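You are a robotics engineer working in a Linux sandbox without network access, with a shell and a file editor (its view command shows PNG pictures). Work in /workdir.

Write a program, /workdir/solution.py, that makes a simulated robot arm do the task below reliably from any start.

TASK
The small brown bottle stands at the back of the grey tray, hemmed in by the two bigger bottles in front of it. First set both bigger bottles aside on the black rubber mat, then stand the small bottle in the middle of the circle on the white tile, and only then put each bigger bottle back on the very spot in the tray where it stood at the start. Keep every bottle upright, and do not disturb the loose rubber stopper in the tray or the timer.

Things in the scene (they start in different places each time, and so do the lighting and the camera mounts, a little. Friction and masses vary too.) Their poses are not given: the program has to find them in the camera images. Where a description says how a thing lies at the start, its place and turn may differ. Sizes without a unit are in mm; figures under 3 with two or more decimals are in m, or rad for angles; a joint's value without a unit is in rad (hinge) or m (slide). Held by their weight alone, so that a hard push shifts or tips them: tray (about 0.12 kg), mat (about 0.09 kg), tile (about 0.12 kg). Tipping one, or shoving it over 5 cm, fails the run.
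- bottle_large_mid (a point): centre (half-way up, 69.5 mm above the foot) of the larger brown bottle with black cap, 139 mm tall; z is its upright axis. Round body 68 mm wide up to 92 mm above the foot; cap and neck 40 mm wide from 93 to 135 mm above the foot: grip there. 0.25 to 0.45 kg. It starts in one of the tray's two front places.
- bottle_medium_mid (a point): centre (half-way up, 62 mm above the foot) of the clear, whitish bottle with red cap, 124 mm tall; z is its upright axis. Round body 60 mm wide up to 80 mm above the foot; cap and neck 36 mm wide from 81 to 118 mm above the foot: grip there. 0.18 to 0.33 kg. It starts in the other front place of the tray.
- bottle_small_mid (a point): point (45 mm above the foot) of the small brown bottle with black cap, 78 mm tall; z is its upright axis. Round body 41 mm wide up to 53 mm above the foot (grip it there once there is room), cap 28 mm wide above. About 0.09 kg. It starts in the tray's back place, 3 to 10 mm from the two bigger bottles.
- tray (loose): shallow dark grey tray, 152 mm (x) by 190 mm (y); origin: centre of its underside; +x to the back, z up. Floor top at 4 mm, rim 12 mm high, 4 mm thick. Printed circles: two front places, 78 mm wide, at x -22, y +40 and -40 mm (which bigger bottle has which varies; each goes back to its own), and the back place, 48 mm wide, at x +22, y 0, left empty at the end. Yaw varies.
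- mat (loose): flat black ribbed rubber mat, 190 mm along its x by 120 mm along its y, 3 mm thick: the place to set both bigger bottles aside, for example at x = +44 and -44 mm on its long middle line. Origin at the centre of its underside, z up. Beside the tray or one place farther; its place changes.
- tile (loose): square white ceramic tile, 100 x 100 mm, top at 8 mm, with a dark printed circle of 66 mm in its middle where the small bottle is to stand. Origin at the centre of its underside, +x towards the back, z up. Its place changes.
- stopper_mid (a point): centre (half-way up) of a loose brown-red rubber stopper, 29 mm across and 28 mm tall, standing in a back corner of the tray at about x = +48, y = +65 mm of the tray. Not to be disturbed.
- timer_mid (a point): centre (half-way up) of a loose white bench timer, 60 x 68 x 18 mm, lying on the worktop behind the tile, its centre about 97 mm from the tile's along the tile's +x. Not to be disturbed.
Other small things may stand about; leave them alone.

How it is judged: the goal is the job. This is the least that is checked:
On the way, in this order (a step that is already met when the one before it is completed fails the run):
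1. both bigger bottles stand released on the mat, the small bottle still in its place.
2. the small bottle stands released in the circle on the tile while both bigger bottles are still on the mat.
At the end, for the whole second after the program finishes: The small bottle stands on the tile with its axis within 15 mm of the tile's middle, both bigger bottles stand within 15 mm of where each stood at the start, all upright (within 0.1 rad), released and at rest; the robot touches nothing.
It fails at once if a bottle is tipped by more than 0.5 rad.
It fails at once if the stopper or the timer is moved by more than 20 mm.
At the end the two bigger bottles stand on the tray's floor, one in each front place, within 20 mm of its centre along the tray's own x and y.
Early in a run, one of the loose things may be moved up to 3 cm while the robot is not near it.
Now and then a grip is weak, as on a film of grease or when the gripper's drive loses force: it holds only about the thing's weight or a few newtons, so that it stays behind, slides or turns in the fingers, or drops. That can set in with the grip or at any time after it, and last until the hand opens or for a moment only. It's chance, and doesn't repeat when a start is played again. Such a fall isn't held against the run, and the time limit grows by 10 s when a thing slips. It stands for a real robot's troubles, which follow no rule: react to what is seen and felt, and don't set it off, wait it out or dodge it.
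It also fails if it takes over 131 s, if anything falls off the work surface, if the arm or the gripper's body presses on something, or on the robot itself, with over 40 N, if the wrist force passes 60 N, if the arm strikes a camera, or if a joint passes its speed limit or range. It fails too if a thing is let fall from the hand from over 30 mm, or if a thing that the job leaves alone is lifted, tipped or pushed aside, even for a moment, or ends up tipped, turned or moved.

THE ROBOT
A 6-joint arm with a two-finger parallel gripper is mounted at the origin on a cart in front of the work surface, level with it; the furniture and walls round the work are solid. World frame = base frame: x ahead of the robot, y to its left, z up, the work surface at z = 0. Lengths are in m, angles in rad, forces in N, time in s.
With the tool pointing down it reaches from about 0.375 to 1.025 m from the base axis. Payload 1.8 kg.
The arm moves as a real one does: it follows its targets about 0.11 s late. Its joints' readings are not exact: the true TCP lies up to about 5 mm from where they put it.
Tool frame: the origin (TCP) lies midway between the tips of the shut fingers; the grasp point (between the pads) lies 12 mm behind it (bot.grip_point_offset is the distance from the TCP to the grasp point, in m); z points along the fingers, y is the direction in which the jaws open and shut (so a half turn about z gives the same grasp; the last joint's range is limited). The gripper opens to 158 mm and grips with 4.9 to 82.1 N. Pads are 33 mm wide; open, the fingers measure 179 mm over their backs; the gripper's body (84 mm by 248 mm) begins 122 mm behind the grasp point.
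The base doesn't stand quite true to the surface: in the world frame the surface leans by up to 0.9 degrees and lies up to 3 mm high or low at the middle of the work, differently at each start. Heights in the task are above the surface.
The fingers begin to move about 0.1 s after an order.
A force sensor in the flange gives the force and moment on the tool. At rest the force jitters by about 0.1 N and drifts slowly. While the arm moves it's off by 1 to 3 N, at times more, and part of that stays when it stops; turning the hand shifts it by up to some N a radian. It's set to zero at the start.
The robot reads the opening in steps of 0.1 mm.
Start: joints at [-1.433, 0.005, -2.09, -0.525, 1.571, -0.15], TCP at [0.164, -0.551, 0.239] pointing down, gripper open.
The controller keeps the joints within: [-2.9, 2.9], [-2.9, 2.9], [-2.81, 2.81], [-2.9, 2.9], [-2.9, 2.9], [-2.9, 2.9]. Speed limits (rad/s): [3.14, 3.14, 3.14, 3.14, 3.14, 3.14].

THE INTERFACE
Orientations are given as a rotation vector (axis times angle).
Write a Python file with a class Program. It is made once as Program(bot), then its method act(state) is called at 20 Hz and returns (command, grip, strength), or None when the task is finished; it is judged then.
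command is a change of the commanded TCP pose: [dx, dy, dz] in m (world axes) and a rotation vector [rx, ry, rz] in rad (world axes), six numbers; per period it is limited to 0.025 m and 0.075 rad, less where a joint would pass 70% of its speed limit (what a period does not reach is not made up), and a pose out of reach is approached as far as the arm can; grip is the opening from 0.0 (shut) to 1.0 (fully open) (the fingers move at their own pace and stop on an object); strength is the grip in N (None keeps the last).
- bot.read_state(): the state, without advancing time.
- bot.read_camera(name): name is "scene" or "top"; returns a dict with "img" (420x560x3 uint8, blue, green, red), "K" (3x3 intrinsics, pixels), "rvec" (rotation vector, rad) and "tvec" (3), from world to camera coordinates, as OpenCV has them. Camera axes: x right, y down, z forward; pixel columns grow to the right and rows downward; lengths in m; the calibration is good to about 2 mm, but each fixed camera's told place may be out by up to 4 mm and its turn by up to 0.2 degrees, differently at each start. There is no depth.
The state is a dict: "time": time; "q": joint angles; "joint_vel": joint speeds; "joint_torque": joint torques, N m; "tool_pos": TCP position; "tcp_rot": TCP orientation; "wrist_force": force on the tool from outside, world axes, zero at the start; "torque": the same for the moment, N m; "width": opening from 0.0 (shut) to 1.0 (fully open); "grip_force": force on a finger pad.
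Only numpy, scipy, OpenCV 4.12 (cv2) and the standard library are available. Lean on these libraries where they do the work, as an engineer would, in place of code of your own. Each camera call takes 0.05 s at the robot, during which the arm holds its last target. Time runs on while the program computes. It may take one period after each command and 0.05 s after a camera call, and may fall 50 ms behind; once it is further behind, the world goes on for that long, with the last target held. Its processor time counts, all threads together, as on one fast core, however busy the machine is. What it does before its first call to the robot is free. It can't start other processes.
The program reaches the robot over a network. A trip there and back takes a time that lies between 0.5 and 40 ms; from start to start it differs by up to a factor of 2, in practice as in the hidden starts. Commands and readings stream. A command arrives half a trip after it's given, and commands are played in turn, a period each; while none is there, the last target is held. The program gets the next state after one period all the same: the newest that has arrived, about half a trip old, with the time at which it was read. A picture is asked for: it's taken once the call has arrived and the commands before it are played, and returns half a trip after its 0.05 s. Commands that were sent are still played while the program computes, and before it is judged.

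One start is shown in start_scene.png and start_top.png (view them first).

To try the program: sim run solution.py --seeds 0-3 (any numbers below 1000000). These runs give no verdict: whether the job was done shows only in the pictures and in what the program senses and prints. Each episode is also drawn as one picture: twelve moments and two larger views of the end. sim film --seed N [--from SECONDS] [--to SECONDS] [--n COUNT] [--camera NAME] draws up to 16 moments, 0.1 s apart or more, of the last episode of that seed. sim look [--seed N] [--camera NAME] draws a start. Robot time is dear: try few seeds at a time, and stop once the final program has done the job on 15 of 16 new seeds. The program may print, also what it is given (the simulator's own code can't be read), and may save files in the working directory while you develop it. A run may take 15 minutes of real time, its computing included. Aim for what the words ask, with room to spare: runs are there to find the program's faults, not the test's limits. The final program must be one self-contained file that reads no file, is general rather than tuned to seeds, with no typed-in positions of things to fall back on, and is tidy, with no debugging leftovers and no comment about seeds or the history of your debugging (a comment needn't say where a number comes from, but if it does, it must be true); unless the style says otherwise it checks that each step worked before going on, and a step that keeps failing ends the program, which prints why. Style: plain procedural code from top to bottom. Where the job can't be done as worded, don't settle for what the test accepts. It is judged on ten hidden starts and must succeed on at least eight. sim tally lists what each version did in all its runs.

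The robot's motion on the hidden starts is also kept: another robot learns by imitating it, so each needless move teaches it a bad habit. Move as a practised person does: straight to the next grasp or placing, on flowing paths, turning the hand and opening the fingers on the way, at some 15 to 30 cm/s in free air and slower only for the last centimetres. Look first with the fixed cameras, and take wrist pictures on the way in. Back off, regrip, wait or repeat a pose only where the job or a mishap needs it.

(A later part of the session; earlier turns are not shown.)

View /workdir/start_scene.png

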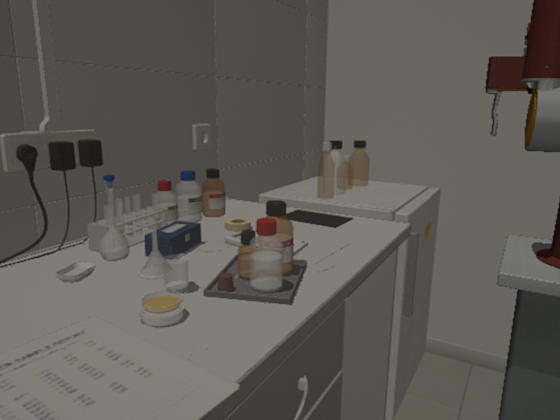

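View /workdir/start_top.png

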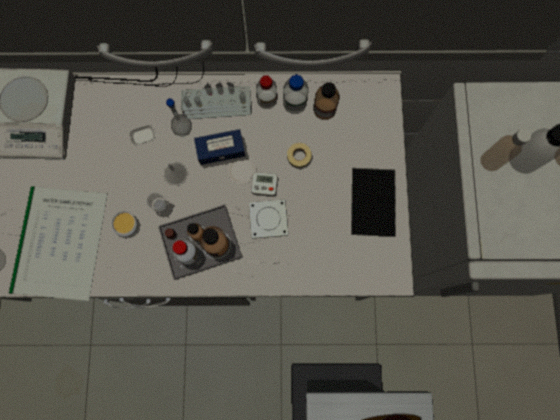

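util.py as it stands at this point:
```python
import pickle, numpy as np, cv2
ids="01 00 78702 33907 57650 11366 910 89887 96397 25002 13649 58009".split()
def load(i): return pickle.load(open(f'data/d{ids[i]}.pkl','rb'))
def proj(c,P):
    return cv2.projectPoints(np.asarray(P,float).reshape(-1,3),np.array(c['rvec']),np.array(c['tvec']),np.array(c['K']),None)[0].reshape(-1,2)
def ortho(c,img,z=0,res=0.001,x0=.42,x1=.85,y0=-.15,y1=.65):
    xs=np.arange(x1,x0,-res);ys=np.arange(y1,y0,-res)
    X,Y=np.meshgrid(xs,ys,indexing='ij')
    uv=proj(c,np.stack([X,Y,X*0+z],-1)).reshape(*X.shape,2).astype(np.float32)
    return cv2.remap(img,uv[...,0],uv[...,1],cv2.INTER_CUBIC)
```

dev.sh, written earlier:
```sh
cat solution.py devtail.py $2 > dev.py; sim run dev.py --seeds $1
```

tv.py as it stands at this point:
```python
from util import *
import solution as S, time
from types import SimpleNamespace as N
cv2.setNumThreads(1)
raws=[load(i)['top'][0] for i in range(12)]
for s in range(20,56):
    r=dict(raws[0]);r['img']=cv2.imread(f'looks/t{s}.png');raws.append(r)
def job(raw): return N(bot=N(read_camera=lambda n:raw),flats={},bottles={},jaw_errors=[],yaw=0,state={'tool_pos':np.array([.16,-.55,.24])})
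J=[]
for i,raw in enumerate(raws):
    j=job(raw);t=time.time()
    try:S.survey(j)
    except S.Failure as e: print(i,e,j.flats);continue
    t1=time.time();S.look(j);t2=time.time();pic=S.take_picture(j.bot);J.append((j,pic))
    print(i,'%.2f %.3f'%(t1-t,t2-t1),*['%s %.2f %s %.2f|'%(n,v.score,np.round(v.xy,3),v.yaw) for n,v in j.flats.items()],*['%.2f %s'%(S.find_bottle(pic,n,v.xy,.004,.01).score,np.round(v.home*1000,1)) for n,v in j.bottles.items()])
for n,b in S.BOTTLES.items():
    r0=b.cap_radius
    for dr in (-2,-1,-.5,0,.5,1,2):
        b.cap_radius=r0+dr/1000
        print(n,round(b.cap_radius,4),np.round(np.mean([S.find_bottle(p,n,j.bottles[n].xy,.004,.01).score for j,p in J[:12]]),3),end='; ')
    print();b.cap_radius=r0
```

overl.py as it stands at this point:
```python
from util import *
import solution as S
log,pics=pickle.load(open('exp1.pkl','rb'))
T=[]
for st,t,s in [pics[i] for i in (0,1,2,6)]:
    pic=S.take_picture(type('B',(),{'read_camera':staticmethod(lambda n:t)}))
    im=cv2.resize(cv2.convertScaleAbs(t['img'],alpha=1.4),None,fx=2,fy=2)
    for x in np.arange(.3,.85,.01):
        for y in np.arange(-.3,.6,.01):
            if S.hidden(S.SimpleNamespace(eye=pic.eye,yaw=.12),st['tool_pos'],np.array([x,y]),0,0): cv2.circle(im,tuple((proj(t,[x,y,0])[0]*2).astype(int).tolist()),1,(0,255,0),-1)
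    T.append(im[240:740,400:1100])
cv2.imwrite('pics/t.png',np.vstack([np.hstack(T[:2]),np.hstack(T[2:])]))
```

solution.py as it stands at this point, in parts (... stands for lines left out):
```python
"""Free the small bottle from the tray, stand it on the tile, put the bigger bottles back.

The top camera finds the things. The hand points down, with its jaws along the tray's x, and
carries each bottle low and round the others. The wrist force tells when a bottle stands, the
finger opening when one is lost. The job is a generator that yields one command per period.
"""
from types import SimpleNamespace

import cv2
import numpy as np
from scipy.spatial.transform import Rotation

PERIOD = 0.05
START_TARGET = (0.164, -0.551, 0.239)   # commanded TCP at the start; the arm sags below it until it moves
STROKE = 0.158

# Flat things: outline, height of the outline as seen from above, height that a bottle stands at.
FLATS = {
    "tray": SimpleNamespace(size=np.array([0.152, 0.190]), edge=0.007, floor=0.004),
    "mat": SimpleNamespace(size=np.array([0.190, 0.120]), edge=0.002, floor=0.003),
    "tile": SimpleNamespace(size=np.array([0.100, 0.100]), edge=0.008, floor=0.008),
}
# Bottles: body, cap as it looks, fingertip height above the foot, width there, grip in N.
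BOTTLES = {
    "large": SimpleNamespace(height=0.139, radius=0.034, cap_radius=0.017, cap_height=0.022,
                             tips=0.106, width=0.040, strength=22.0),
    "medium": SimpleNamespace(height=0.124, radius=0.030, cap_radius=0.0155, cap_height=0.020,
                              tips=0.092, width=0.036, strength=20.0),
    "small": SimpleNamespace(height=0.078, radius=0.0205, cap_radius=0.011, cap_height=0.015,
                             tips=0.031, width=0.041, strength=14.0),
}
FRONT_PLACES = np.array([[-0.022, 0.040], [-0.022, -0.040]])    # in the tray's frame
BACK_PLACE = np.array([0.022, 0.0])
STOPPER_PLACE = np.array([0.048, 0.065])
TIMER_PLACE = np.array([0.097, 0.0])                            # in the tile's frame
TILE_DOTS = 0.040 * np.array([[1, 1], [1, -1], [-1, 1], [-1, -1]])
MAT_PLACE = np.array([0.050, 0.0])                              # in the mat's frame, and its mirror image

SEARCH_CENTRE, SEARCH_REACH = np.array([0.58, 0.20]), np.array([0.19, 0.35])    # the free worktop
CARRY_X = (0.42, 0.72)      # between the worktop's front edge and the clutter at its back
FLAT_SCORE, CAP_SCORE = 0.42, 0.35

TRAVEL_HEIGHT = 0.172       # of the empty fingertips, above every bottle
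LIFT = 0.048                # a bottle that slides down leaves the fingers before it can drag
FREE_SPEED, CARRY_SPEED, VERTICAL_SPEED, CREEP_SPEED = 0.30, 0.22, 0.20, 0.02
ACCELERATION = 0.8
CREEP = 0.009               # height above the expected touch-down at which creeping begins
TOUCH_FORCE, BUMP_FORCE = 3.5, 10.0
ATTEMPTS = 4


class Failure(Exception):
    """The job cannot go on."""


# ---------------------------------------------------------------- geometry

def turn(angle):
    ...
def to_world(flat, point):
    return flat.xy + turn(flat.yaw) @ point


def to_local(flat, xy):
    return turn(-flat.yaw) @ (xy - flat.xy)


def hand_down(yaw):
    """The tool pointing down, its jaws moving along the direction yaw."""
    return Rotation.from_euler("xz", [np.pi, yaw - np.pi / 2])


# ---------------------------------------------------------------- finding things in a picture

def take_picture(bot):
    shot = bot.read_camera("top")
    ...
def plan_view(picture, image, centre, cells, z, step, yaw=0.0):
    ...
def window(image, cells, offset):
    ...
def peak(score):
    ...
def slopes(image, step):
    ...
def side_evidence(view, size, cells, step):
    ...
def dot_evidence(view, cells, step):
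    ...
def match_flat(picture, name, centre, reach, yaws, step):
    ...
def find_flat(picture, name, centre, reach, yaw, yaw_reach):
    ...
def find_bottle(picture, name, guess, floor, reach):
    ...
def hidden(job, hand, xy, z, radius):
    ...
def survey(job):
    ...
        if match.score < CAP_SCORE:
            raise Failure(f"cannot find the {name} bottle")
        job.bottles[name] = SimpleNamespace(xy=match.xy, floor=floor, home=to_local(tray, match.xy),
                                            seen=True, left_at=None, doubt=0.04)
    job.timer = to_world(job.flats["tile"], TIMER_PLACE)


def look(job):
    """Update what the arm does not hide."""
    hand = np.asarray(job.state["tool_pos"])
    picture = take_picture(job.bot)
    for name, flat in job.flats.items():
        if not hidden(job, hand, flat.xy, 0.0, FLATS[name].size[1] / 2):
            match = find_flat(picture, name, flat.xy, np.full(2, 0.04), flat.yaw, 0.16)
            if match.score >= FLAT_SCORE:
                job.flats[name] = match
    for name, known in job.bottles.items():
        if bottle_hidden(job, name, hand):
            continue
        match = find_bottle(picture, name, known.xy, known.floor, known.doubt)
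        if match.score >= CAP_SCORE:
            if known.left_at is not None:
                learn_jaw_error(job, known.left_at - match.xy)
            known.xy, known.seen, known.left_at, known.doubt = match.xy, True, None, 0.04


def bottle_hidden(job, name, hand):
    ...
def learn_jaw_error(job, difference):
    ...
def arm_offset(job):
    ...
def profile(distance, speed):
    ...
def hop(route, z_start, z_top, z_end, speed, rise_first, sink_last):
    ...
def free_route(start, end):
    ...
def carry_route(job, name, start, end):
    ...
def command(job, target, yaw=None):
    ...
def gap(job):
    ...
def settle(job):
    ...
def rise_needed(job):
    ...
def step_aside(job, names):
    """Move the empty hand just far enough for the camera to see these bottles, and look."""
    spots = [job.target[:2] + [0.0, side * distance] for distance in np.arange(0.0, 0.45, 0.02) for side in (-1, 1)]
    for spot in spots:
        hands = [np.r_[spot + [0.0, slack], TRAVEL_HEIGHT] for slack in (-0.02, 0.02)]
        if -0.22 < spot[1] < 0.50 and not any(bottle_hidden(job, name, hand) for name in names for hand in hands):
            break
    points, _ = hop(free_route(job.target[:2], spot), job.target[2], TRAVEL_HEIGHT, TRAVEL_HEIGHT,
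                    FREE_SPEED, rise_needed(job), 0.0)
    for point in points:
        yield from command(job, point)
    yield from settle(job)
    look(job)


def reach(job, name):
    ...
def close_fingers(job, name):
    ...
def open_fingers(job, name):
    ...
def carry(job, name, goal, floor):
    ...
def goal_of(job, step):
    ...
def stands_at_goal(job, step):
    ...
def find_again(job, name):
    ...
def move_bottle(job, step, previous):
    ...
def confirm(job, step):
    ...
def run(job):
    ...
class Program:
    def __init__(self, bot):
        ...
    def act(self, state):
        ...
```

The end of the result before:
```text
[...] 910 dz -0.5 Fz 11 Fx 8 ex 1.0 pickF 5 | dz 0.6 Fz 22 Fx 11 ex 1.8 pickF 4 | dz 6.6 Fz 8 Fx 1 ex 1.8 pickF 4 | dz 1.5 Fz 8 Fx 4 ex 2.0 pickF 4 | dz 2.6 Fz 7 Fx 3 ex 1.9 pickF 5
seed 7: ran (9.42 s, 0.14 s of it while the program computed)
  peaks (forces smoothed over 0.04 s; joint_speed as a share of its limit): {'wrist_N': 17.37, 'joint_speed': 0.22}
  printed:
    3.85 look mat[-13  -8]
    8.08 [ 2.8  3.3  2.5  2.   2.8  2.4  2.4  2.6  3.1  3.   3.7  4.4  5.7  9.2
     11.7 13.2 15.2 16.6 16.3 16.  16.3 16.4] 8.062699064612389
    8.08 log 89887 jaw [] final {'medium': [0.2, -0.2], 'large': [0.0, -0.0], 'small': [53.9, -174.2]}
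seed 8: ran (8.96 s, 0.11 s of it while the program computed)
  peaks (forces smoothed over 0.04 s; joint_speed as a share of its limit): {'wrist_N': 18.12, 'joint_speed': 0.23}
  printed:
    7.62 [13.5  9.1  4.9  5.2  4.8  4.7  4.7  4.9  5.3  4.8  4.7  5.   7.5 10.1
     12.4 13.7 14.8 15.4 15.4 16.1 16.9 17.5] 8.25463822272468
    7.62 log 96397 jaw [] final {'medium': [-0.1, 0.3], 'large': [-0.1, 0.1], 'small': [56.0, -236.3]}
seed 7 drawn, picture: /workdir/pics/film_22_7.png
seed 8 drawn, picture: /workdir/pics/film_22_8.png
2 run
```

```bash
cd /workdir; python3 - <<'E'
s=open('solution.py').read()
s=s.replace("strength=22.0","strength=15.0").replace("strength=20.0","strength=13.0").replace("strength=14.0","strength=10.0")
s=s.replace("# Bottles: body, cap as it looks, fingertip height above the foot, width there, grip in N.",
"# Bottles: body, cap as it looks, fingertip height above the foot, width there, grip in N\n# (light, so that a bottle that lands early slides in the fingers instead of jamming the arm).")
s=s.replace('''FRONT_PLACES =''','''SMALL_SHOULDER = 0.053
STOPPER_RADIUS, TIMER_RADIUS = 0.015, 0.042
FRONT_PLACES =''',1)
a=s.index("FREE_SPEED,");b=s.index("class Failure")
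s=s[:a]+'''FREE_SPEEDS = (0.30, 0.20, 0.20)        # along the route, rising, sinking
CARRY_SPEEDS = (0.22, 0.18, 0.12)
ACCELERATION = 0.8
CREEP, CREEP_SPEED = 0.008, 0.015       # the last stretch above the expected touch-down
TOUCH_FORCE, EARLY_TOUCH_FORCE, BUMP_FORCE = 2.3, 5.0, 10.0
ATTEMPTS = 5


'''+s[b:]
s=s.replace('''def hand_down(yaw):
    """The tool pointing down, its jaws moving along the direction yaw."""
    return Rotation.from_euler("xz", [np.pi, yaw - np.pi / 2])
''','''def distance(a, b):
    return float(np.linalg.norm(a[:2] - b[:2]))
''')
a=s.index("def look(job)")
s=s[:a]+'''def flat_hidden(job, name, hand):
    return hidden(job, hand, job.flats[name].xy, 0.0, FLATS[name].size[1] / 2)


def bottle_hidden(job, name, hand):
    known, bottle = job.bottles[name], BOTTLES[name]
    return hidden(job, hand, known.xy, known.floor + bottle.height, bottle.cap_radius + 0.008)


def look(job):
    """Update whatever the arm does not hide."""
    hand = np.asarray(job.state["tool_pos"])
    picture = take_picture(job.bot)
    for name, flat in job.flats.items():
        if not flat_hidden(job, name, hand):
            match = find_flat(picture, name, flat.xy, np.full(2, 0.04), flat.yaw, 0.16)
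            if match.score >= FLAT_SCORE:
                job.flats[name] = match
    for name, known in job.bottles.items():
        if name == job.held or bottle_hidden(job, name, hand):
            continue
        match = find_bottle(picture, name, known.xy, known.floor, known.doubt)
        if match.score >= CAP_SCORE:
            if known.left_at is not None:
                learn_jaw_error(job, known.left_at - match.xy)
            known.xy, known.floor = match.xy, floor_at(job, match.xy)
            known.seen, known.left_at, known.doubt = True, None, 0.04


def learn_jaw_error(job, difference):
    """The jaws centre a bottle, so where it is then seen tells how arm and camera disagree along them."""
    error = difference @ turn(job.yaw)[:, 0]
    if abs(error) < 0.015:
        job.jaw_errors.append(error)


def arm_offset(job):
    """What to add to a place in the camera's terms to get the TCP there."""
    return turn(job.yaw)[:, 0] * (np.mean(job.jaw_errors) if job.jaw_errors else 0.0)


def outside(job, name, xy):
    """How far a point lies outside the tray, mat or tile; negative inside."""
    return np.max(np.abs(to_local(job.flats[name], xy)) - FLATS[name].size / 2)


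def floor_at(job, xy):
    return max([flat.floor for name, flat in FLATS.items() if outside(job, name, xy) < 0], default=0.0)


def loose_things(job):
    """Place and radius of the stopper and the timer."""
    return [(to_world(job.flats["tray"], STOPPER_PLACE), STOPPER_RADIUS), (job.timer, TIMER_RADIUS)]


def can_stand(job, name, xy):
    """Whether a bottle's foot would be clear of every edge and loose thing there."""
    room = BOTTLES[name].radius + 0.008
    return (all(abs(outside(job, flat, xy)) > room for flat in FLATS)
            and all(distance(xy, thing) > radius + room for thing, radius in loose_things(job)))


# ---------------------------------------------------------------- planning moves

def profile(length, speed):
    """Share of a move done after each period: even speed between two smooth ramps."""
    if abs(length) < 5e-4:
        return np.ones(1)
    speed = min(speed, np.sqrt(abs(length) * ACCELERATION))
    ramp = np.hanning(int(np.ceil(speed / ACCELERATION / PERIOD)) + 3)[1:-1] ** 0.5
    done = np.cumsum(np.convolve(np.ones(int(np.ceil(abs(length) / speed / PERIOD))), ramp))
    return done / done[-1]


def hop(route, z_start, z_top, z_end, speeds, rise_first, sink_last):
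    """Rising, following a route and sinking, blended into one move.

    The hand rises straight by rise_first and sinks straight for the last sink_last.
    Returns a row per period: x, y, z and the share of the route that is done.
    """
    lengths = np.r_[0, np.cumsum(np.linalg.norm(np.diff(route, axis=0), axis=1))]
    rise, sink = z_top - z_start, z_top - z_end
    along, up, down = map(profile, (lengths[-1], rise, sink), speeds)
    set_off = int(np.searchsorted(up * abs(rise), min(rise_first, abs(rise))))
    overlap = min(int(np.searchsorted(down * abs(sink), sink - sink_last)), 8)
    descend = max(set_off + len(along) - overlap, 0)
    ticks = np.arange(max(len(up), set_off + len(along), descend + len(down)))
    up, along, down = (np.interp(ticks - begin, np.arange(len(part)), part, left=0.0)
                       for part, begin in ((up, 0), (along, set_off), (down, descend)))
    x, y = (np.interp(along * lengths[-1], lengths, route[:, axis]) for axis in (0, 1))
    return np.c_[x, y, z_start + up * rise - down * sink, along]


def end_creeping(path, z_limit):
    """Replace a path's final braking by a slow, even descent to z_limit."""
    step = CREEP_SPEED * PERIOD
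    while len(path) > 1 and path[-2, 3] == 1 and path[-2, 2] - path[-1, 2] < step:
        path = path[:-1]
    return np.vstack([path] + [[*path[-1, :2], z, 1.0] for z in np.arange(path[-1, 2] - step, z_limit, -step)])


def free_route(start, end):
    """A straight line, bent outwards where it would pass too near the base."""
    line = np.linspace(start, end, 60)
    radii = np.linalg.norm(line, axis=1)
    bulge = np.sin(np.linspace(0, np.pi, 60)) * max(min(0.44, radii[0], radii[-1]) - radii.min(), 0.0)
    return line * (1 + bulge / radii)[:, None]


def carry_route(job, name, start, end):
    """The shortest gentle curve that keeps a carried bottle off the others, the stopper and the timer."""
    start, end = complex(*start), complex(*end)
    span = end - start
    ahead = np.repeat([0.0, 0.17, 0.33], 17) * span
    aside = np.tile(np.linspace(-0.24, 0.24, 17), 3) * 1j * np.exp(1j * np.angle(span))
    t = np.linspace(0, 1, 30)
    curves = ((1 - t) ** 3 * start + 3 * t * (1 - t) ** 2 * (start + ahead + aside)[:, None, None]
              + 3 * t ** 2 * (1 - t) * (end - ahead + aside)[:, None] + t ** 3 * end).reshape(-1, len(t))
    own = BOTTLES[name].radius
    swept = max(own, 0.036)     # the small bottle is narrower than the fingers round it
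    obstacles = [(known.xy, BOTTLES[other].radius + swept + 0.022, 3000.0)
                 for other, known in job.bottles.items() if other != name]
    obstacles += [(xy, radius + own + 0.008, 100.0) for xy, radius in loose_things(job)]
    x_range = min(CARRY_X[0], start.real, end.real), max(CARRY_X[1], start.real, end.real)
    penalty = 500.0 * np.abs(curves.real - np.clip(curves.real, *x_range))
    from_start, from_end = np.abs(curves - start), np.abs(curves - end)
    for xy, room, weight in obstacles:
        away = np.abs(curves - complex(*xy))
        wanted = np.minimum(room, np.minimum(away[0, 0] + 0.4 * from_start, away[0, -1] + 0.4 * from_end))
        penalty += weight * np.maximum(wanted - away, 0)
    best = curves[np.argmin((np.abs(np.diff(curves)) * (1 + penalty[:, 1:])).sum(axis=1))]
    return np.c_[best.real, best.imag]


def route_to_safety(job, name, route):
    """The part of a route from the hand to the nearest spot where the bottle can stand, rather ahead than back."""
    here = int(np.argmin(np.linalg.norm(route - job.target[:2], axis=1)))
    spots = [k for k, xy in enumerate(route) if can_stand(job, name, xy - arm_offset(job))] + [0, len(route) - 1]
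    best = min(spots, key=lambda k: distance(route[k], job.target) + 0.03 * (k < here))
    if distance(route[-1], job.target) < 0.08 and best >= here:
        best = len(route) - 1
    between = route[here + 1:best] if best > here else route[best + 1:here][::-1]
    return np.vstack([job.target[:2], between, route[best]])


def watching(job, path, flat, aim):
    """Go through a path's rows, with a last look before the arm hides a flat thing.

    The move eases for the picture, and its remainder bends to wherever aim() has moved.
    """
    look_at = next((k for k, row in enumerate(path) if flat_hidden(job, flat, row[:3])), len(path)) - 2
    if not 0 < look_at < len(path) - 2 or path[look_at, 3] > 0.9:
        yield from path
        return
    planned, shift, looked, k = aim(), np.zeros(2), False, 0.0
    while k < len(path) - 1:
        if k >= look_at and not looked:
            look(job)
            shift, looked = aim() - planned, True
        row = path[int(k)] + (path[int(k) + 1] - path[int(k)]) * (k % 1)
        bend = np.clip((row[3] - path[look_at, 3]) / (1 - path[look_at, 3]), 0, 1)
        yield row + np.r_[shift * bend, 0.0, 0.0]
        k += 1 - 0.45 * np.exp(-((k - look_at) / 2) ** 2)
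    yield path[-1] + np.r_[shift, 0.0, 0.0]


# ---------------------------------------------------------------- moving

def command(job, target, yaw=None):
    """Spend one period going to target."""
    twist = 0.0 if yaw is None else yaw - job.yaw
    change = target - job.target
    change *= min(1.0, 0.024 / max(np.linalg.norm(change), 1e-9))
    job.target, job.yaw = job.target + change, job.yaw + twist
    job.state = yield np.r_[change, 0.0, 0.0, twist], job.opening / STROKE, job.strength
    job.upward_forces.append(float(job.state["wrist_force"][2]))


def gap(job):
    return job.state["width"] * STROKE


def settle(job):
    """Let the arm catch up with its target."""
    for _ in range(10):
        if np.linalg.norm(job.state["tool_pos"] - job.target) < 0.004:
            return
        yield from command(job, job.target)


def stop_sinking(job, back):
    """Take back the part of a descent that the arm has not yet followed."""
    yield from command(job, np.r_[job.target[:2], max(job.target[2], job.state["tool_pos"][2] + back)])


def rise_needed(job):
    """How far the fingertips must rise to get clear of a bottle between or beside them."""
    tops = [known.floor + BOTTLES[name].height + 0.008 for name, known in job.bottles.items()
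            if distance(known.xy, job.target) < 0.07]
    return max(tops, default=0.0) - job.target[2]


def step_aside(job, names):
    """Move the empty hand just far enough for the camera to see these bottles, and look."""
    for spot in [job.target[:2] + [0.0, side * way] for way in np.arange(0.0, 0.6, 0.02) for side in (-1, 1)]:
        hands = [np.r_[spot + [0.0, slack], TRAVEL_HEIGHT] for slack in (-0.02, 0.02)]
        if ASIDE_Y[0] < spot[1] < ASIDE_Y[1] and not any(bottle_hidden(job, n, h) for n in names for h in hands):
            break
    else:
        raise Failure("no place for the hand from which the camera sees the bottles")
    for row in hop(free_route(job.target[:2], spot), job.target[2], TRAVEL_HEIGHT, TRAVEL_HEIGHT,
                   FREE_SPEEDS, rise_needed(job), 0.0):
        yield from command(job, row[:3])
    yield from settle(job)
    look(job)


def reach(job, name, watch):
    """Bring the open fingers round a bottle. False if they bump into something."""
    known, bottle = job.bottles[name], BOTTLES[name]

    def aim():
        return known.xy + arm_offset(job)

    z_top = job.target[2] if distance(aim(), job.target) < 0.01 else TRAVEL_HEIGHT
    path = hop(free_route(job.target[:2], aim()), job.target[2], z_top, known.floor + bottle.tips,
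               FREE_SPEEDS, rise_needed(job), bottle.height - bottle.tips + 0.005)
    first_yaw = job.yaw
    for row in watching(job, path, "tray", aim) if watch else path:
        if row[3] > 0.15:
            job.opening = bottle.width + 0.040
        yield from command(job, row[:3], first_yaw + row[3] * (job.work_yaw - first_yaw))
        if job.upward_forces[-1] > BUMP_FORCE:
            yield from stop_sinking(job, 0.01)
            return False
    yield from settle(job)
    return True


def fingers_stop(job):
    """Wait until the closing fingers press on something or are shut."""
    for _ in range(15):
        before = gap(job)
        yield from command(job, job.target)
        if gap(job) < 0.015 or (abs(gap(job) - before) < 0.0005 and job.state["grip_force"] > 0.3):
            return


def close_fingers(job, name):
    """Close on a bottle, looking round meanwhile. True if the fingers stop at its width."""
    job.opening, job.strength, job.held = 0.0, BOTTLES[name].strength, name
    yield from command(job, job.target)
    look(job)
    yield from fingers_stop(job)
    return abs(gap(job) - BOTTLES[name].width) < 0.006


def open_fingers(job, name):
    """Let go of a bottle, looking round meanwhile."""
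    job.opening = BOTTLES[name].width + 0.030
    yield from command(job, job.target)
    look(job)
    job.held = None
    for _ in range(30):
        yield from command(job, job.target)
        if gap(job) > job.opening - 0.020:
            return
    raise Failure("the fingers do not open")


def convey(job, path, least_grip):
    """Follow a path with a bottle until it stands (True), or the grip weakens or shifts (False)."""
    width, arrived = gap(job), None
    for row in path:
        sinking = job.target[2] - row[2]
        yield from command(job, row[:3])
        if abs(gap(job) - width) > 0.004 or job.state["grip_force"] < least_grip:
            yield from stop_sinking(job, 0.0)
            return False
        if row[3] == 1 and sinking > 0:
            if arrived is None:
                arrived, hanging = len(job.upward_forces), np.median(job.upward_forces[-14:])
            creeping = sinking < 1.1 * CREEP_SPEED * PERIOD and len(job.upward_forces) - arrived > 5
            if job.upward_forces[-1] - hanging > (TOUCH_FORCE if creeping else EARLY_TOUCH_FORCE):
                yield from stop_sinking(job, 0.0015)
                return True
    raise Failure("felt no surface under the bottle")


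def carry(job, step, watch):
    """Lift the held bottle and stand it at its goal, or nearby if the grip fails. False if it is lost."""
    bottle = BOTTLES[step.name]

    def aim():
        return goal_of(job, step) + arm_offset(job)

    route = carry_route(job, step.name, job.target[:2], aim())
    z_end = FLATS[step.flat].floor + bottle.tips
    path = hop(route, job.target[2], job.target[2] + LIFT, z_end + CREEP, CARRY_SPEEDS, 0.038, 0.022)
    path = end_creeping(path, z_end - 0.025)
    if (yield from convey(job, watching(job, path, step.flat, aim) if watch else path, 0.7 * bottle.strength)):
        return True
    print(f"the grip on the {step.name} bottle is failing")
    for _ in range(3):
        if abs(gap(job) - bottle.width) > 0.003 or job.state["grip_force"] < 0.3:
            yield from fingers_stop(job)
        if gap(job) < 0.015:
            return False
        by_cap = step.name == "small" and gap(job) < bottle.width - 0.004
        way = route_to_safety(job, step.name, route)
        z_end = floor_at(job, way[-1]) + (SMALL_SHOULDER if by_cap else bottle.tips)
        path = hop(way, job.target[2], job.target[2], min(z_end + CREEP, job.target[2]), CARRY_SPEEDS, 0.0, 0.022)
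        if (yield from convey(job, end_creeping(path, z_end - 0.035), 0.0)):
            return True
    raise Failure(f"the {step.name} bottle keeps shifting in the fingers")


# ---------------------------------------------------------------- the job

def goal_of(job, step):
    return to_world(job.flats[step.flat], step.place)


def stands_at_goal(job, step):
    return distance(job.bottles[step.name].xy, goal_of(job, step)) < TOLERANCES[step.flat]


def find_again(job, name):
    """Get out of the way and find a bottle."""
    known = job.bottles[name]
    known.seen, known.left_at, known.doubt = False, None, 0.09
    yield from step_aside(job, [name])
    if not known.seen:
        raise Failure(f"the {name} bottle is not to be seen upright")


def move_bottle(job, step, earlier=(), watch=False):
    """Move one bottle to its goal. It is lifted only while the bottles of the earlier steps are in place."""
    name, known = step.name, job.bottles[step.name]
    for _ in range(ATTEMPTS):
        if not ((yield from reach(job, name, watch)) and (yield from close_fingers(job, name))):
            print(f"missed the {name} bottle")
            yield from open_fingers(job, name)
            yield from find_again(job, name)
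            continue
        if not all(stands_at_goal(job, other) for other in earlier):
            yield from open_fingers(job, name)
            yield from put_right(job, earlier)
            continue
        stands = yield from carry(job, step, watch)
        known.xy, known.seen, known.left_at = job.target[:2] - arm_offset(job), False, job.target[:2]
        known.floor = floor_at(job, known.xy)
        arrived = stands and stands_at_goal(job, step)
        yield from open_fingers(job, name)
        if arrived:
            return
        if not stands:
            print(f"lost the {name} bottle")
            yield from find_again(job, name)
    raise Failure(f"could not move the {name} bottle to the {step.flat} in {ATTEMPTS} attempts")


def put_right(job, steps):
    """Check by sight that these steps' bottles stand at their goals, and move any that does not."""
    for _ in range(ATTEMPTS):
        unseen = [step.name for step in steps if not job.bottles[step.name].seen]
        if unseen:
            yield from step_aside(job, unseen)
        for name in unseen:
            if not job.bottles[name].seen:
                yield from find_again(job, name)
        astray = [step for step in steps if not stands_at_goal(job, step)]
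        if not astray:
            return
        print(f"the {astray[0].name} bottle is off its place on the {astray[0].flat}")
        yield from move_bottle(job, astray[0])
    raise Failure("a bottle does not stay at its place")


def run(job):
    survey(job)
    job.work_yaw = job.flats["tray"].yaw
    near, far = sorted(("large", "medium"), key=lambda name: distance(job.bottles[name].xy, job.flats["mat"].xy))
    near_aside = Step(near, "mat", MAT_PLACE)
    far_aside = Step(far, "mat", -MAT_PLACE)
    small_out = Step("small", "tile", np.zeros(2))
    far_back = Step(far, "tray", job.bottles[far].home)
    near_back = Step(near, "tray", job.bottles[near].home)

    yield from move_bottle(job, near_aside, watch=True)     # things may still be shifted this early
    yield from move_bottle(job, far_aside, [near_aside])
    yield from move_bottle(job, small_out, [near_aside, far_aside])
    yield from move_bottle(job, far_back, [small_out])
    yield from move_bottle(job, near_back, [small_out, far_back])
    yield from put_right(job, [small_out, far_back, near_back])
    print("done")


class Program:
    def __init__(self, bot):
        cv2.setNumThreads(1)
        state = bot.read_state()
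        jaws = -Rotation.from_rotvec(state["tcp_rot"]).as_matrix()[:2, 1]
        self.job = SimpleNamespace(
            bot=bot, state=state, target=np.array(START_TARGET), yaw=np.arctan2(jaws[1], jaws[0]), work_yaw=None,
            opening=STROKE, strength=None, held=None, upward_forces=[], jaw_errors=[],
            flats={}, bottles={}, timer=None, eye=None)
        self.commands = run(self.job)
        self.started = False

    def act(self, state):
        try:
            order = self.commands.send(state if self.started else None)
            self.started = True
            return order
        except StopIteration:
            return None
        except Failure as reason:
            print(f"stopped: {reason}")
            return None
'''
s=s.replace("from types import","from collections import namedtuple\nfrom types import")
s=s.replace("FLAT_SCORE, CAP_SCORE = 0.42, 0.35\n",'''ASIDE_Y = (-0.22, 0.50)     # where the empty hand may wait
FLAT_SCORE, CAP_SCORE = 0.42, 0.35
TOLERANCES = {"mat": 0.014, "tile": 0.010, "tray": 0.010}
''')
s=s.replace('''ATTEMPTS = 5
''','''ATTEMPTS = 5

Step = namedtuple("Step", "name flat place")    # which bottle goes onto what, and where in that thing's frame
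''')
open('solution.py','w').write(s)
E
cat > routes.py <<'E'
from util import *
import solution as S, time
from types import SimpleNamespace as N
raws=[load(i)['top'][0] for i in range(12)]
for s in range(20,56):
    r=dict(raws[1]);r['img']=cv2.imread(f'looks/t{s}.png');raws.append(r)
T=[]
for i,raw in enumerate(raws):
    j=N(bot=N(read_camera=lambda n:raw),flats={},bottles={},jaw_errors=[],yaw=0);S.survey(j)
    near,far=sorted(("large","medium"),key=lambda n:S.distance(j.bottles[n].xy,j.flats['mat'].xy))
    im=cv2.convertScaleAbs(ortho(raw,raw['img'],res=.0025,x0=.33,x1=.83,y0=-.16,y1=.62),alpha=1.4)[:200,:312].copy()
    out=[]
    for (n,f,p),col in zip(((near,'mat',S.MAT_PLACE),(far,'mat',-S.MAT_PLACE),('small','tile',np.zeros(2)),(far,'tray',j.bottles[far].home),(near,'tray',j.bottles[near].home)),((0,0,255),(0,200,0),(255,0,0),(0,255,255),(255,0,255))):
        g=S.to_world(j.flats[f],p);t=time.time();r=S.carry_route(j,n,j.bottles[n].xy,g);t=time.time()-t
        c=min((np.linalg.norm(r-k.xy,axis=1)-S.BOTTLES[o].radius-S.BOTTLES[n].radius)[np.minimum(np.linalg.norm(r-r[0],axis=1),np.linalg.norm(r-r[-1],axis=1))>.03].min() for o,k in j.bottles.items() if o!=n)
        out.append('%2.0f/%.2f'%(c*1000,np.linalg.norm(np.diff(r,axis=0),axis=1).sum()/S.distance(r[0],r[-1])))
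        j.bottles[n].xy=g
        cv2.polylines(im,[np.c_[(.62-r[:,1])/.0025,(.83-r[:,0])/.0025].astype(np.int32)],False,col,1,cv2.LINE_AA)
    print(i,*out,'%.3f'%t);T.append(im)
cv2.imwrite('pics/t.png',np.vstack([np.hstack(T[i:i+6]) for i in range(0,48,6)]))
E
python3 routes.py
```

View /workdir/pics/t.png

```text
0 35/1.01 20/1.06 145/1.03 25/1.07 29/1.22 0.013
1 35/1.01 19/1.07 124/1.00 30/1.06 30/1.19 0.013
2 28/1.00 22/1.06 155/1.00 26/1.00 48/1.00 0.010
3 28/1.00 20/1.06 129/1.00 27/1.01 33/1.10 0.009
4 28/1.00 21/1.06 235/1.00 35/1.00 47/1.00 0.012
5 31/1.00 22/1.05 44/1.28 36/1.00 46/1.00 0.014
6 32/1.00 23/1.04 40/1.28 30/1.00 51/1.00 0.015
7 25/1.00 25/1.05 165/1.02 29/1.03 24/1.15 0.012
8 35/1.00 26/1.01 189/1.03 29/1.00 46/1.00 0.014
9 29/1.00 21/1.06 140/1.11 35/1.00 33/1.05 0.009
10 33/1.00 21/1.07 161/1.14 37/1.00 31/1.04 0.009
11 29/1.00 22/1.08 181/1.05 45/1.00 46/1.00 0.012
12 22/1.00 22/1.07 167/1.03 39/1.00 48/1.00 0.014
13 34/1.00 17/1.04 40/1.29 31/1.00 44/1.00 0.028
14 28/1.07 23/1.15 39/1.41 51/1.01 50/1.07 0.015
15 32/1.01 19/1.08 253/1.00 32/1.00 51/1.01 0.018
16 32/1.00 18/1.04 166/1.00 25/1.00 48/1.00 0.016
17 20/1.01 27/1.07 106/1.03 29/1.04 26/1.23 0.020
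18 23/1.00 23/1.06 193/1.00 34/1.01 26/1.05 0.020
19 38/1.00 20/1.01 185/1.00 28/1.01 47/1.00 0.019
20 27/1.00 23/1.08 156/1.00 28/1.02 26/1.12 0.018
21 28/1.00 20/1.03 215/1.00 29/1.00 45/1.00 0.021
22 30/1.00 20/1.06 40/1.25 31/1.00 47/1.00 0.018
23 29/1.00 22/1.04 100/1.01 35/1.02 26/1.23 0.015
24 30/1.01 20/1.09 226/1.02 38/1.00 47/1.00 0.015
25 29/1.00 23/1.04 155/1.02 31/1.01 26/1.14 0.012
26 23/1.02 26/1.11 173/1.02 37/1.00 44/1.00 0.015
27 33/1.00 21/1.03 40/1.23 31/1.00 49/1.00 0.012
28 26/1.00 24/1.07 40/1.03 32/1.00 47/1.00 0.018
29 24/1.02 22/1.06 158/1.00 29/1.00 50/1.02 0.020
30 28/1.00 18/1.04 179/1.01 33/1.00 47/1.00 0.020
31 18/1.01 22/1.16 38/1.18 50/1.00 45/1.00 0.028
32 22/1.00 22/1.07 38/1.15 45/1.00 49/1.00 0.017
33 30/1.09 24/1.20 29/1.51 55/1.04 52/1.09 0.018
34 27/1.00 18/1.04 198/1.00 34/1.00 48/1.00 0.015
35 30/1.02 24/1.10 38/1.38 45/1.00 48/1.00 0.021
36 39/1.00 18/1.02 43/1.00 31/1.00 46/1.00 0.022
37 32/1.04 23/1.07 125/1.03 27/1.09 32/1.34 0.021
38 43/1.00 22/1.01 188/1.00 34/1.01 47/1.00 0.018
39 24/1.00 25/1.04 150/1.00 29/1.00 25/1.09 0.019
40 17/1.02 23/1.14 180/1.00 39/1.00 39/1.00 0.014
41 17/1.02 22/1.16 42/1.31 41/1.00 40/1.00 0.015
42 29/1.00 23/1.07 129/1.04 27/1.03 25/1.20 0.013
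43 28/1.00 19/1.06 207/1.00 35/1.01 46/1.00 0.010
44 33/1.00 19/1.05 148/1.00 33/1.00 29/1.08 0.012
45 26/1.01 18/1.12 222/1.14 55/1.00 42/1.00 0.012
46 28/1.00 18/1.07 38/1.14 46/1.00 49/1.00 0.017
47 32/1.08 22/1.22 40/1.11 58/1.06 55/1.08 0.010
```

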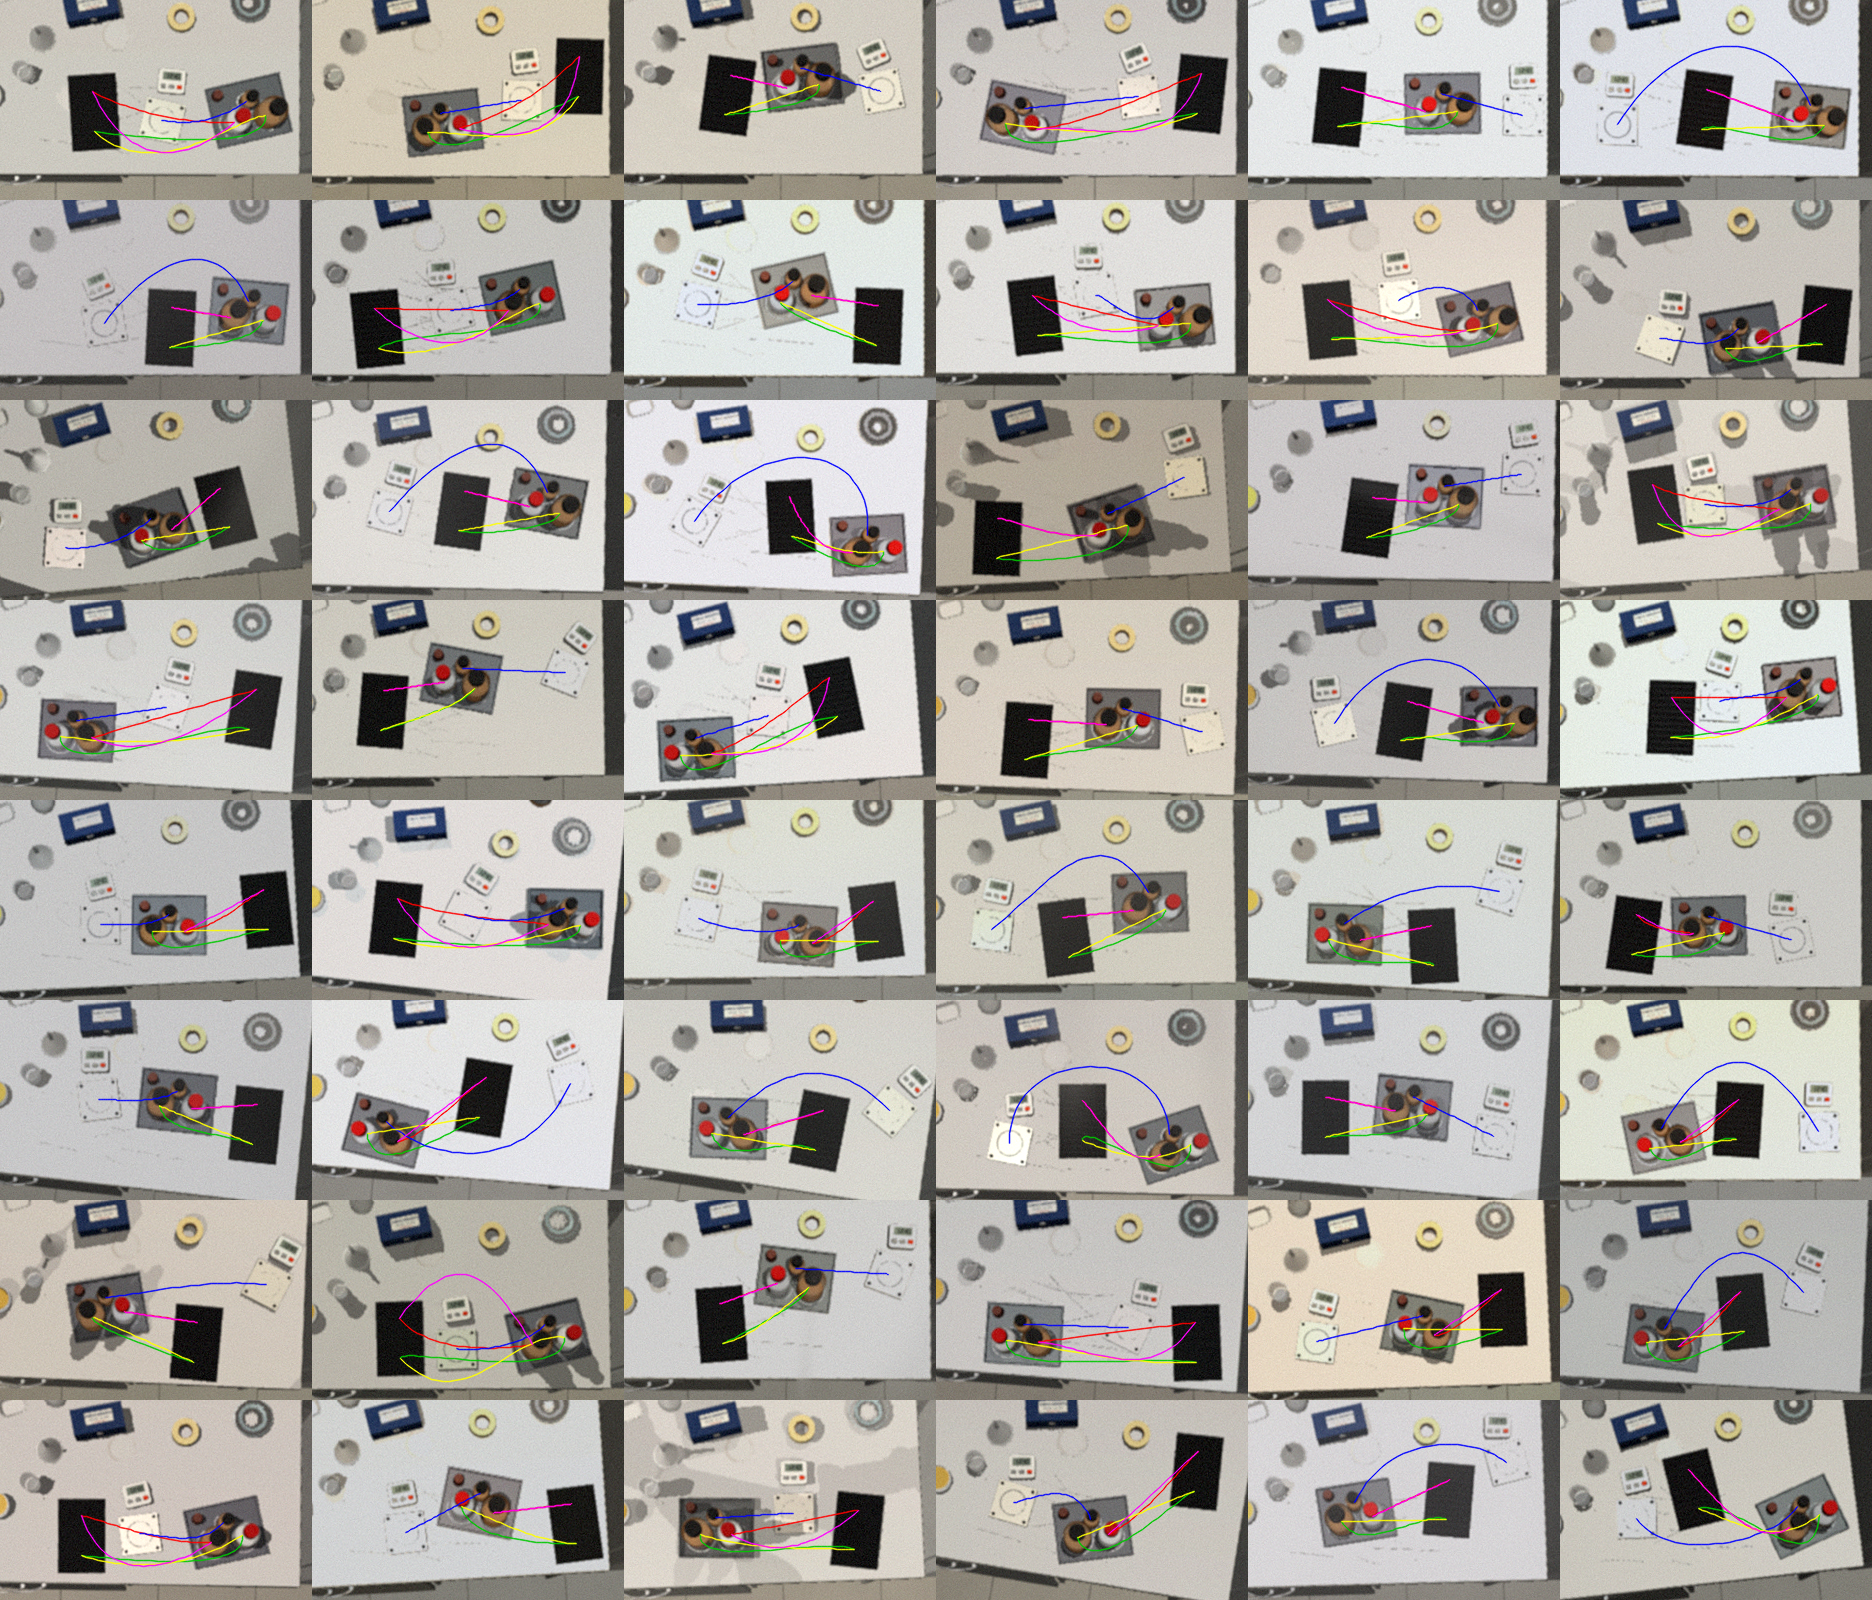

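```bash
cd /workdir; sh dev.sh 5,9,11,41,45,20 2>&1 || true
```

```text
seed 5: ran (33.87 s)
  peaks (forces smoothed over 0.04 s; joint_speed as a share of its limit): {'wrist_N': 13.28, 'joint_speed': 0.27}
  printed:
    4.83 look mat[-26  12]
    9.10 look medium[1 1]
    15.02 look large[2 0]
    21.53 look small[4 4]
    32.47 look medium[ 1 -1] large[-3 -1]
    32.47 done
    32.47 log 11366 jaw [-0.9 -2.7 -5.5 -3.7 -0.3] final {'medium': [0.3, -1.0], 'large': [-3.2, -0.7], 'small': [4.6, 3.7]}
seed 9: ran (42.93 s, 0.09 s of it while the program computed)
  peaks (forces smoothed over 0.04 s; joint_speed as a share of its limit): {'wrist_N': 12.51, 'joint_speed': 0.24}
  printed:
    2.21 look mat[19  8]
    10.44 look medium[0 3]
    17.36 look large[1 3]
    22.48 look small[10  3]
    23.04 the small bottle is off its place on the tile
    28.41 look small[7 0]
    36.61 look large[ 0 -3]
    41.52 look medium[ 2 -2]
    41.52 done
    41.52 log 25002 jaw [ -0.2  -1.9 -11.1 -11.   -5.7  -8.1] final {'medium': [2.4, -2.2], 'large': [-0.1, -2.8], 'small': [6.7, 0.2]}
seed 11: ran (39.66 s, 0.1 s of it while the program computed)
  peaks (forces smoothed over 0.04 s; joint_speed as a share of its limit): {'wrist_N': 15.58, 'joint_speed': 0.23}
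  printed:
    9.11 look mat[-8 26] medium[-2 -1]
    9.70 the medium bottle is off its place on the mat
    15.24 look medium[ 0 -2]
    22.57 look large[-1 -1]
    28.57 look small[2 3]
    33.95 look large[1 0]
    38.25 look medium[1 1]
    38.25 done
    38.25 log 58009 jaw [2.4 2.9 4.2 0.9 1.6 1. ] final {'medium': [-0.6, 1.3], 'large': [-1.3, 0.3], 'small': [2.7, 2.5]}
seed 41: ran (34.03 s, 0.07 s of it while the program computed)
  peaks (forces smoothed over 0.04 s; joint_speed as a share of its limit): {'wrist_N': 10.92, 'joint_speed': 0.22}
  printed:
    2.19 look mat[14 -4]
    9.78 look large[0 2]
    15.88 look medium[0 4]
    22.55 look small[0 4]
    32.63 look medium[ 1 -5] large[ 1 -1]
    32.63 done
    32.63 log 76293 jaw [-0.6 -2.3 -2.4 -1.1 -2.1] final {'medium': [0.8, -5.5], 'large': [0.4, -1.2], 'small': [-0.2, 4.0]}
seed 45: ran (35.37 s)
  peaks (forces smoothed over 0.04 s; joint_speed as a share of its limit): {'wrist_N': 7.21, 'joint_speed': 0.23}
  printed:
    3.49 look mat[-18 -18]
    10.08 look large[4 4]
    16.94 look medium[0 5]
    21.96 look small[3 4]
    28.72 look medium[ 0 -5]
    33.98 look large[ 1 -1]
    33.98 done
    33.98 log 71909 jaw [-5.  -5.9 -8.9 -5.8 -7.3] final {'medium': [0.5, -5.4], 'large': [1.3, -1.5], 'small': [2.8, 3.4]}
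seed 20: ran (40.68 s, 0.1 s of it while the program computed)
  peaks (forces smoothed over 0.04 s; joint_speed as a share of its limit): {'wrist_N': 14.14, 'joint_speed': 0.22}
  printed:
    9.03 look mat[  1 -24] large[ 0 -1]
    9.59 the large bottle is off its place on the mat
    14.96 look large[ 1 -2]
    22.62 look medium[ 1 -4]
    29.08 look small[1 3]
    34.76 look medium[0 5]
    39.27 look large[1 1]
    39.27 done
    39.27 log 20414 jaw [-0.  -0.4 -0.2 -1.6 -1.8 -2.1] final {'medium': [-3.5, 2.8], 'large': [-0.2, 1.4], 'small': [-0.3, 1.8]}
seed 5 drawn, picture: /workdir/pics/film_28_5.png
seed 9 drawn, picture: /workdir/pics/film_28_9.png
seed 11 drawn, picture: /workdir/pics/film_28_11.png
seed 20 drawn, picture: /workdir/pics/film_28_20.png
seed 41 drawn, picture: /workdir/pics/film_28_41.png
seed 45 drawn, picture: /workdir/pics/film_28_45.png
6 run
```

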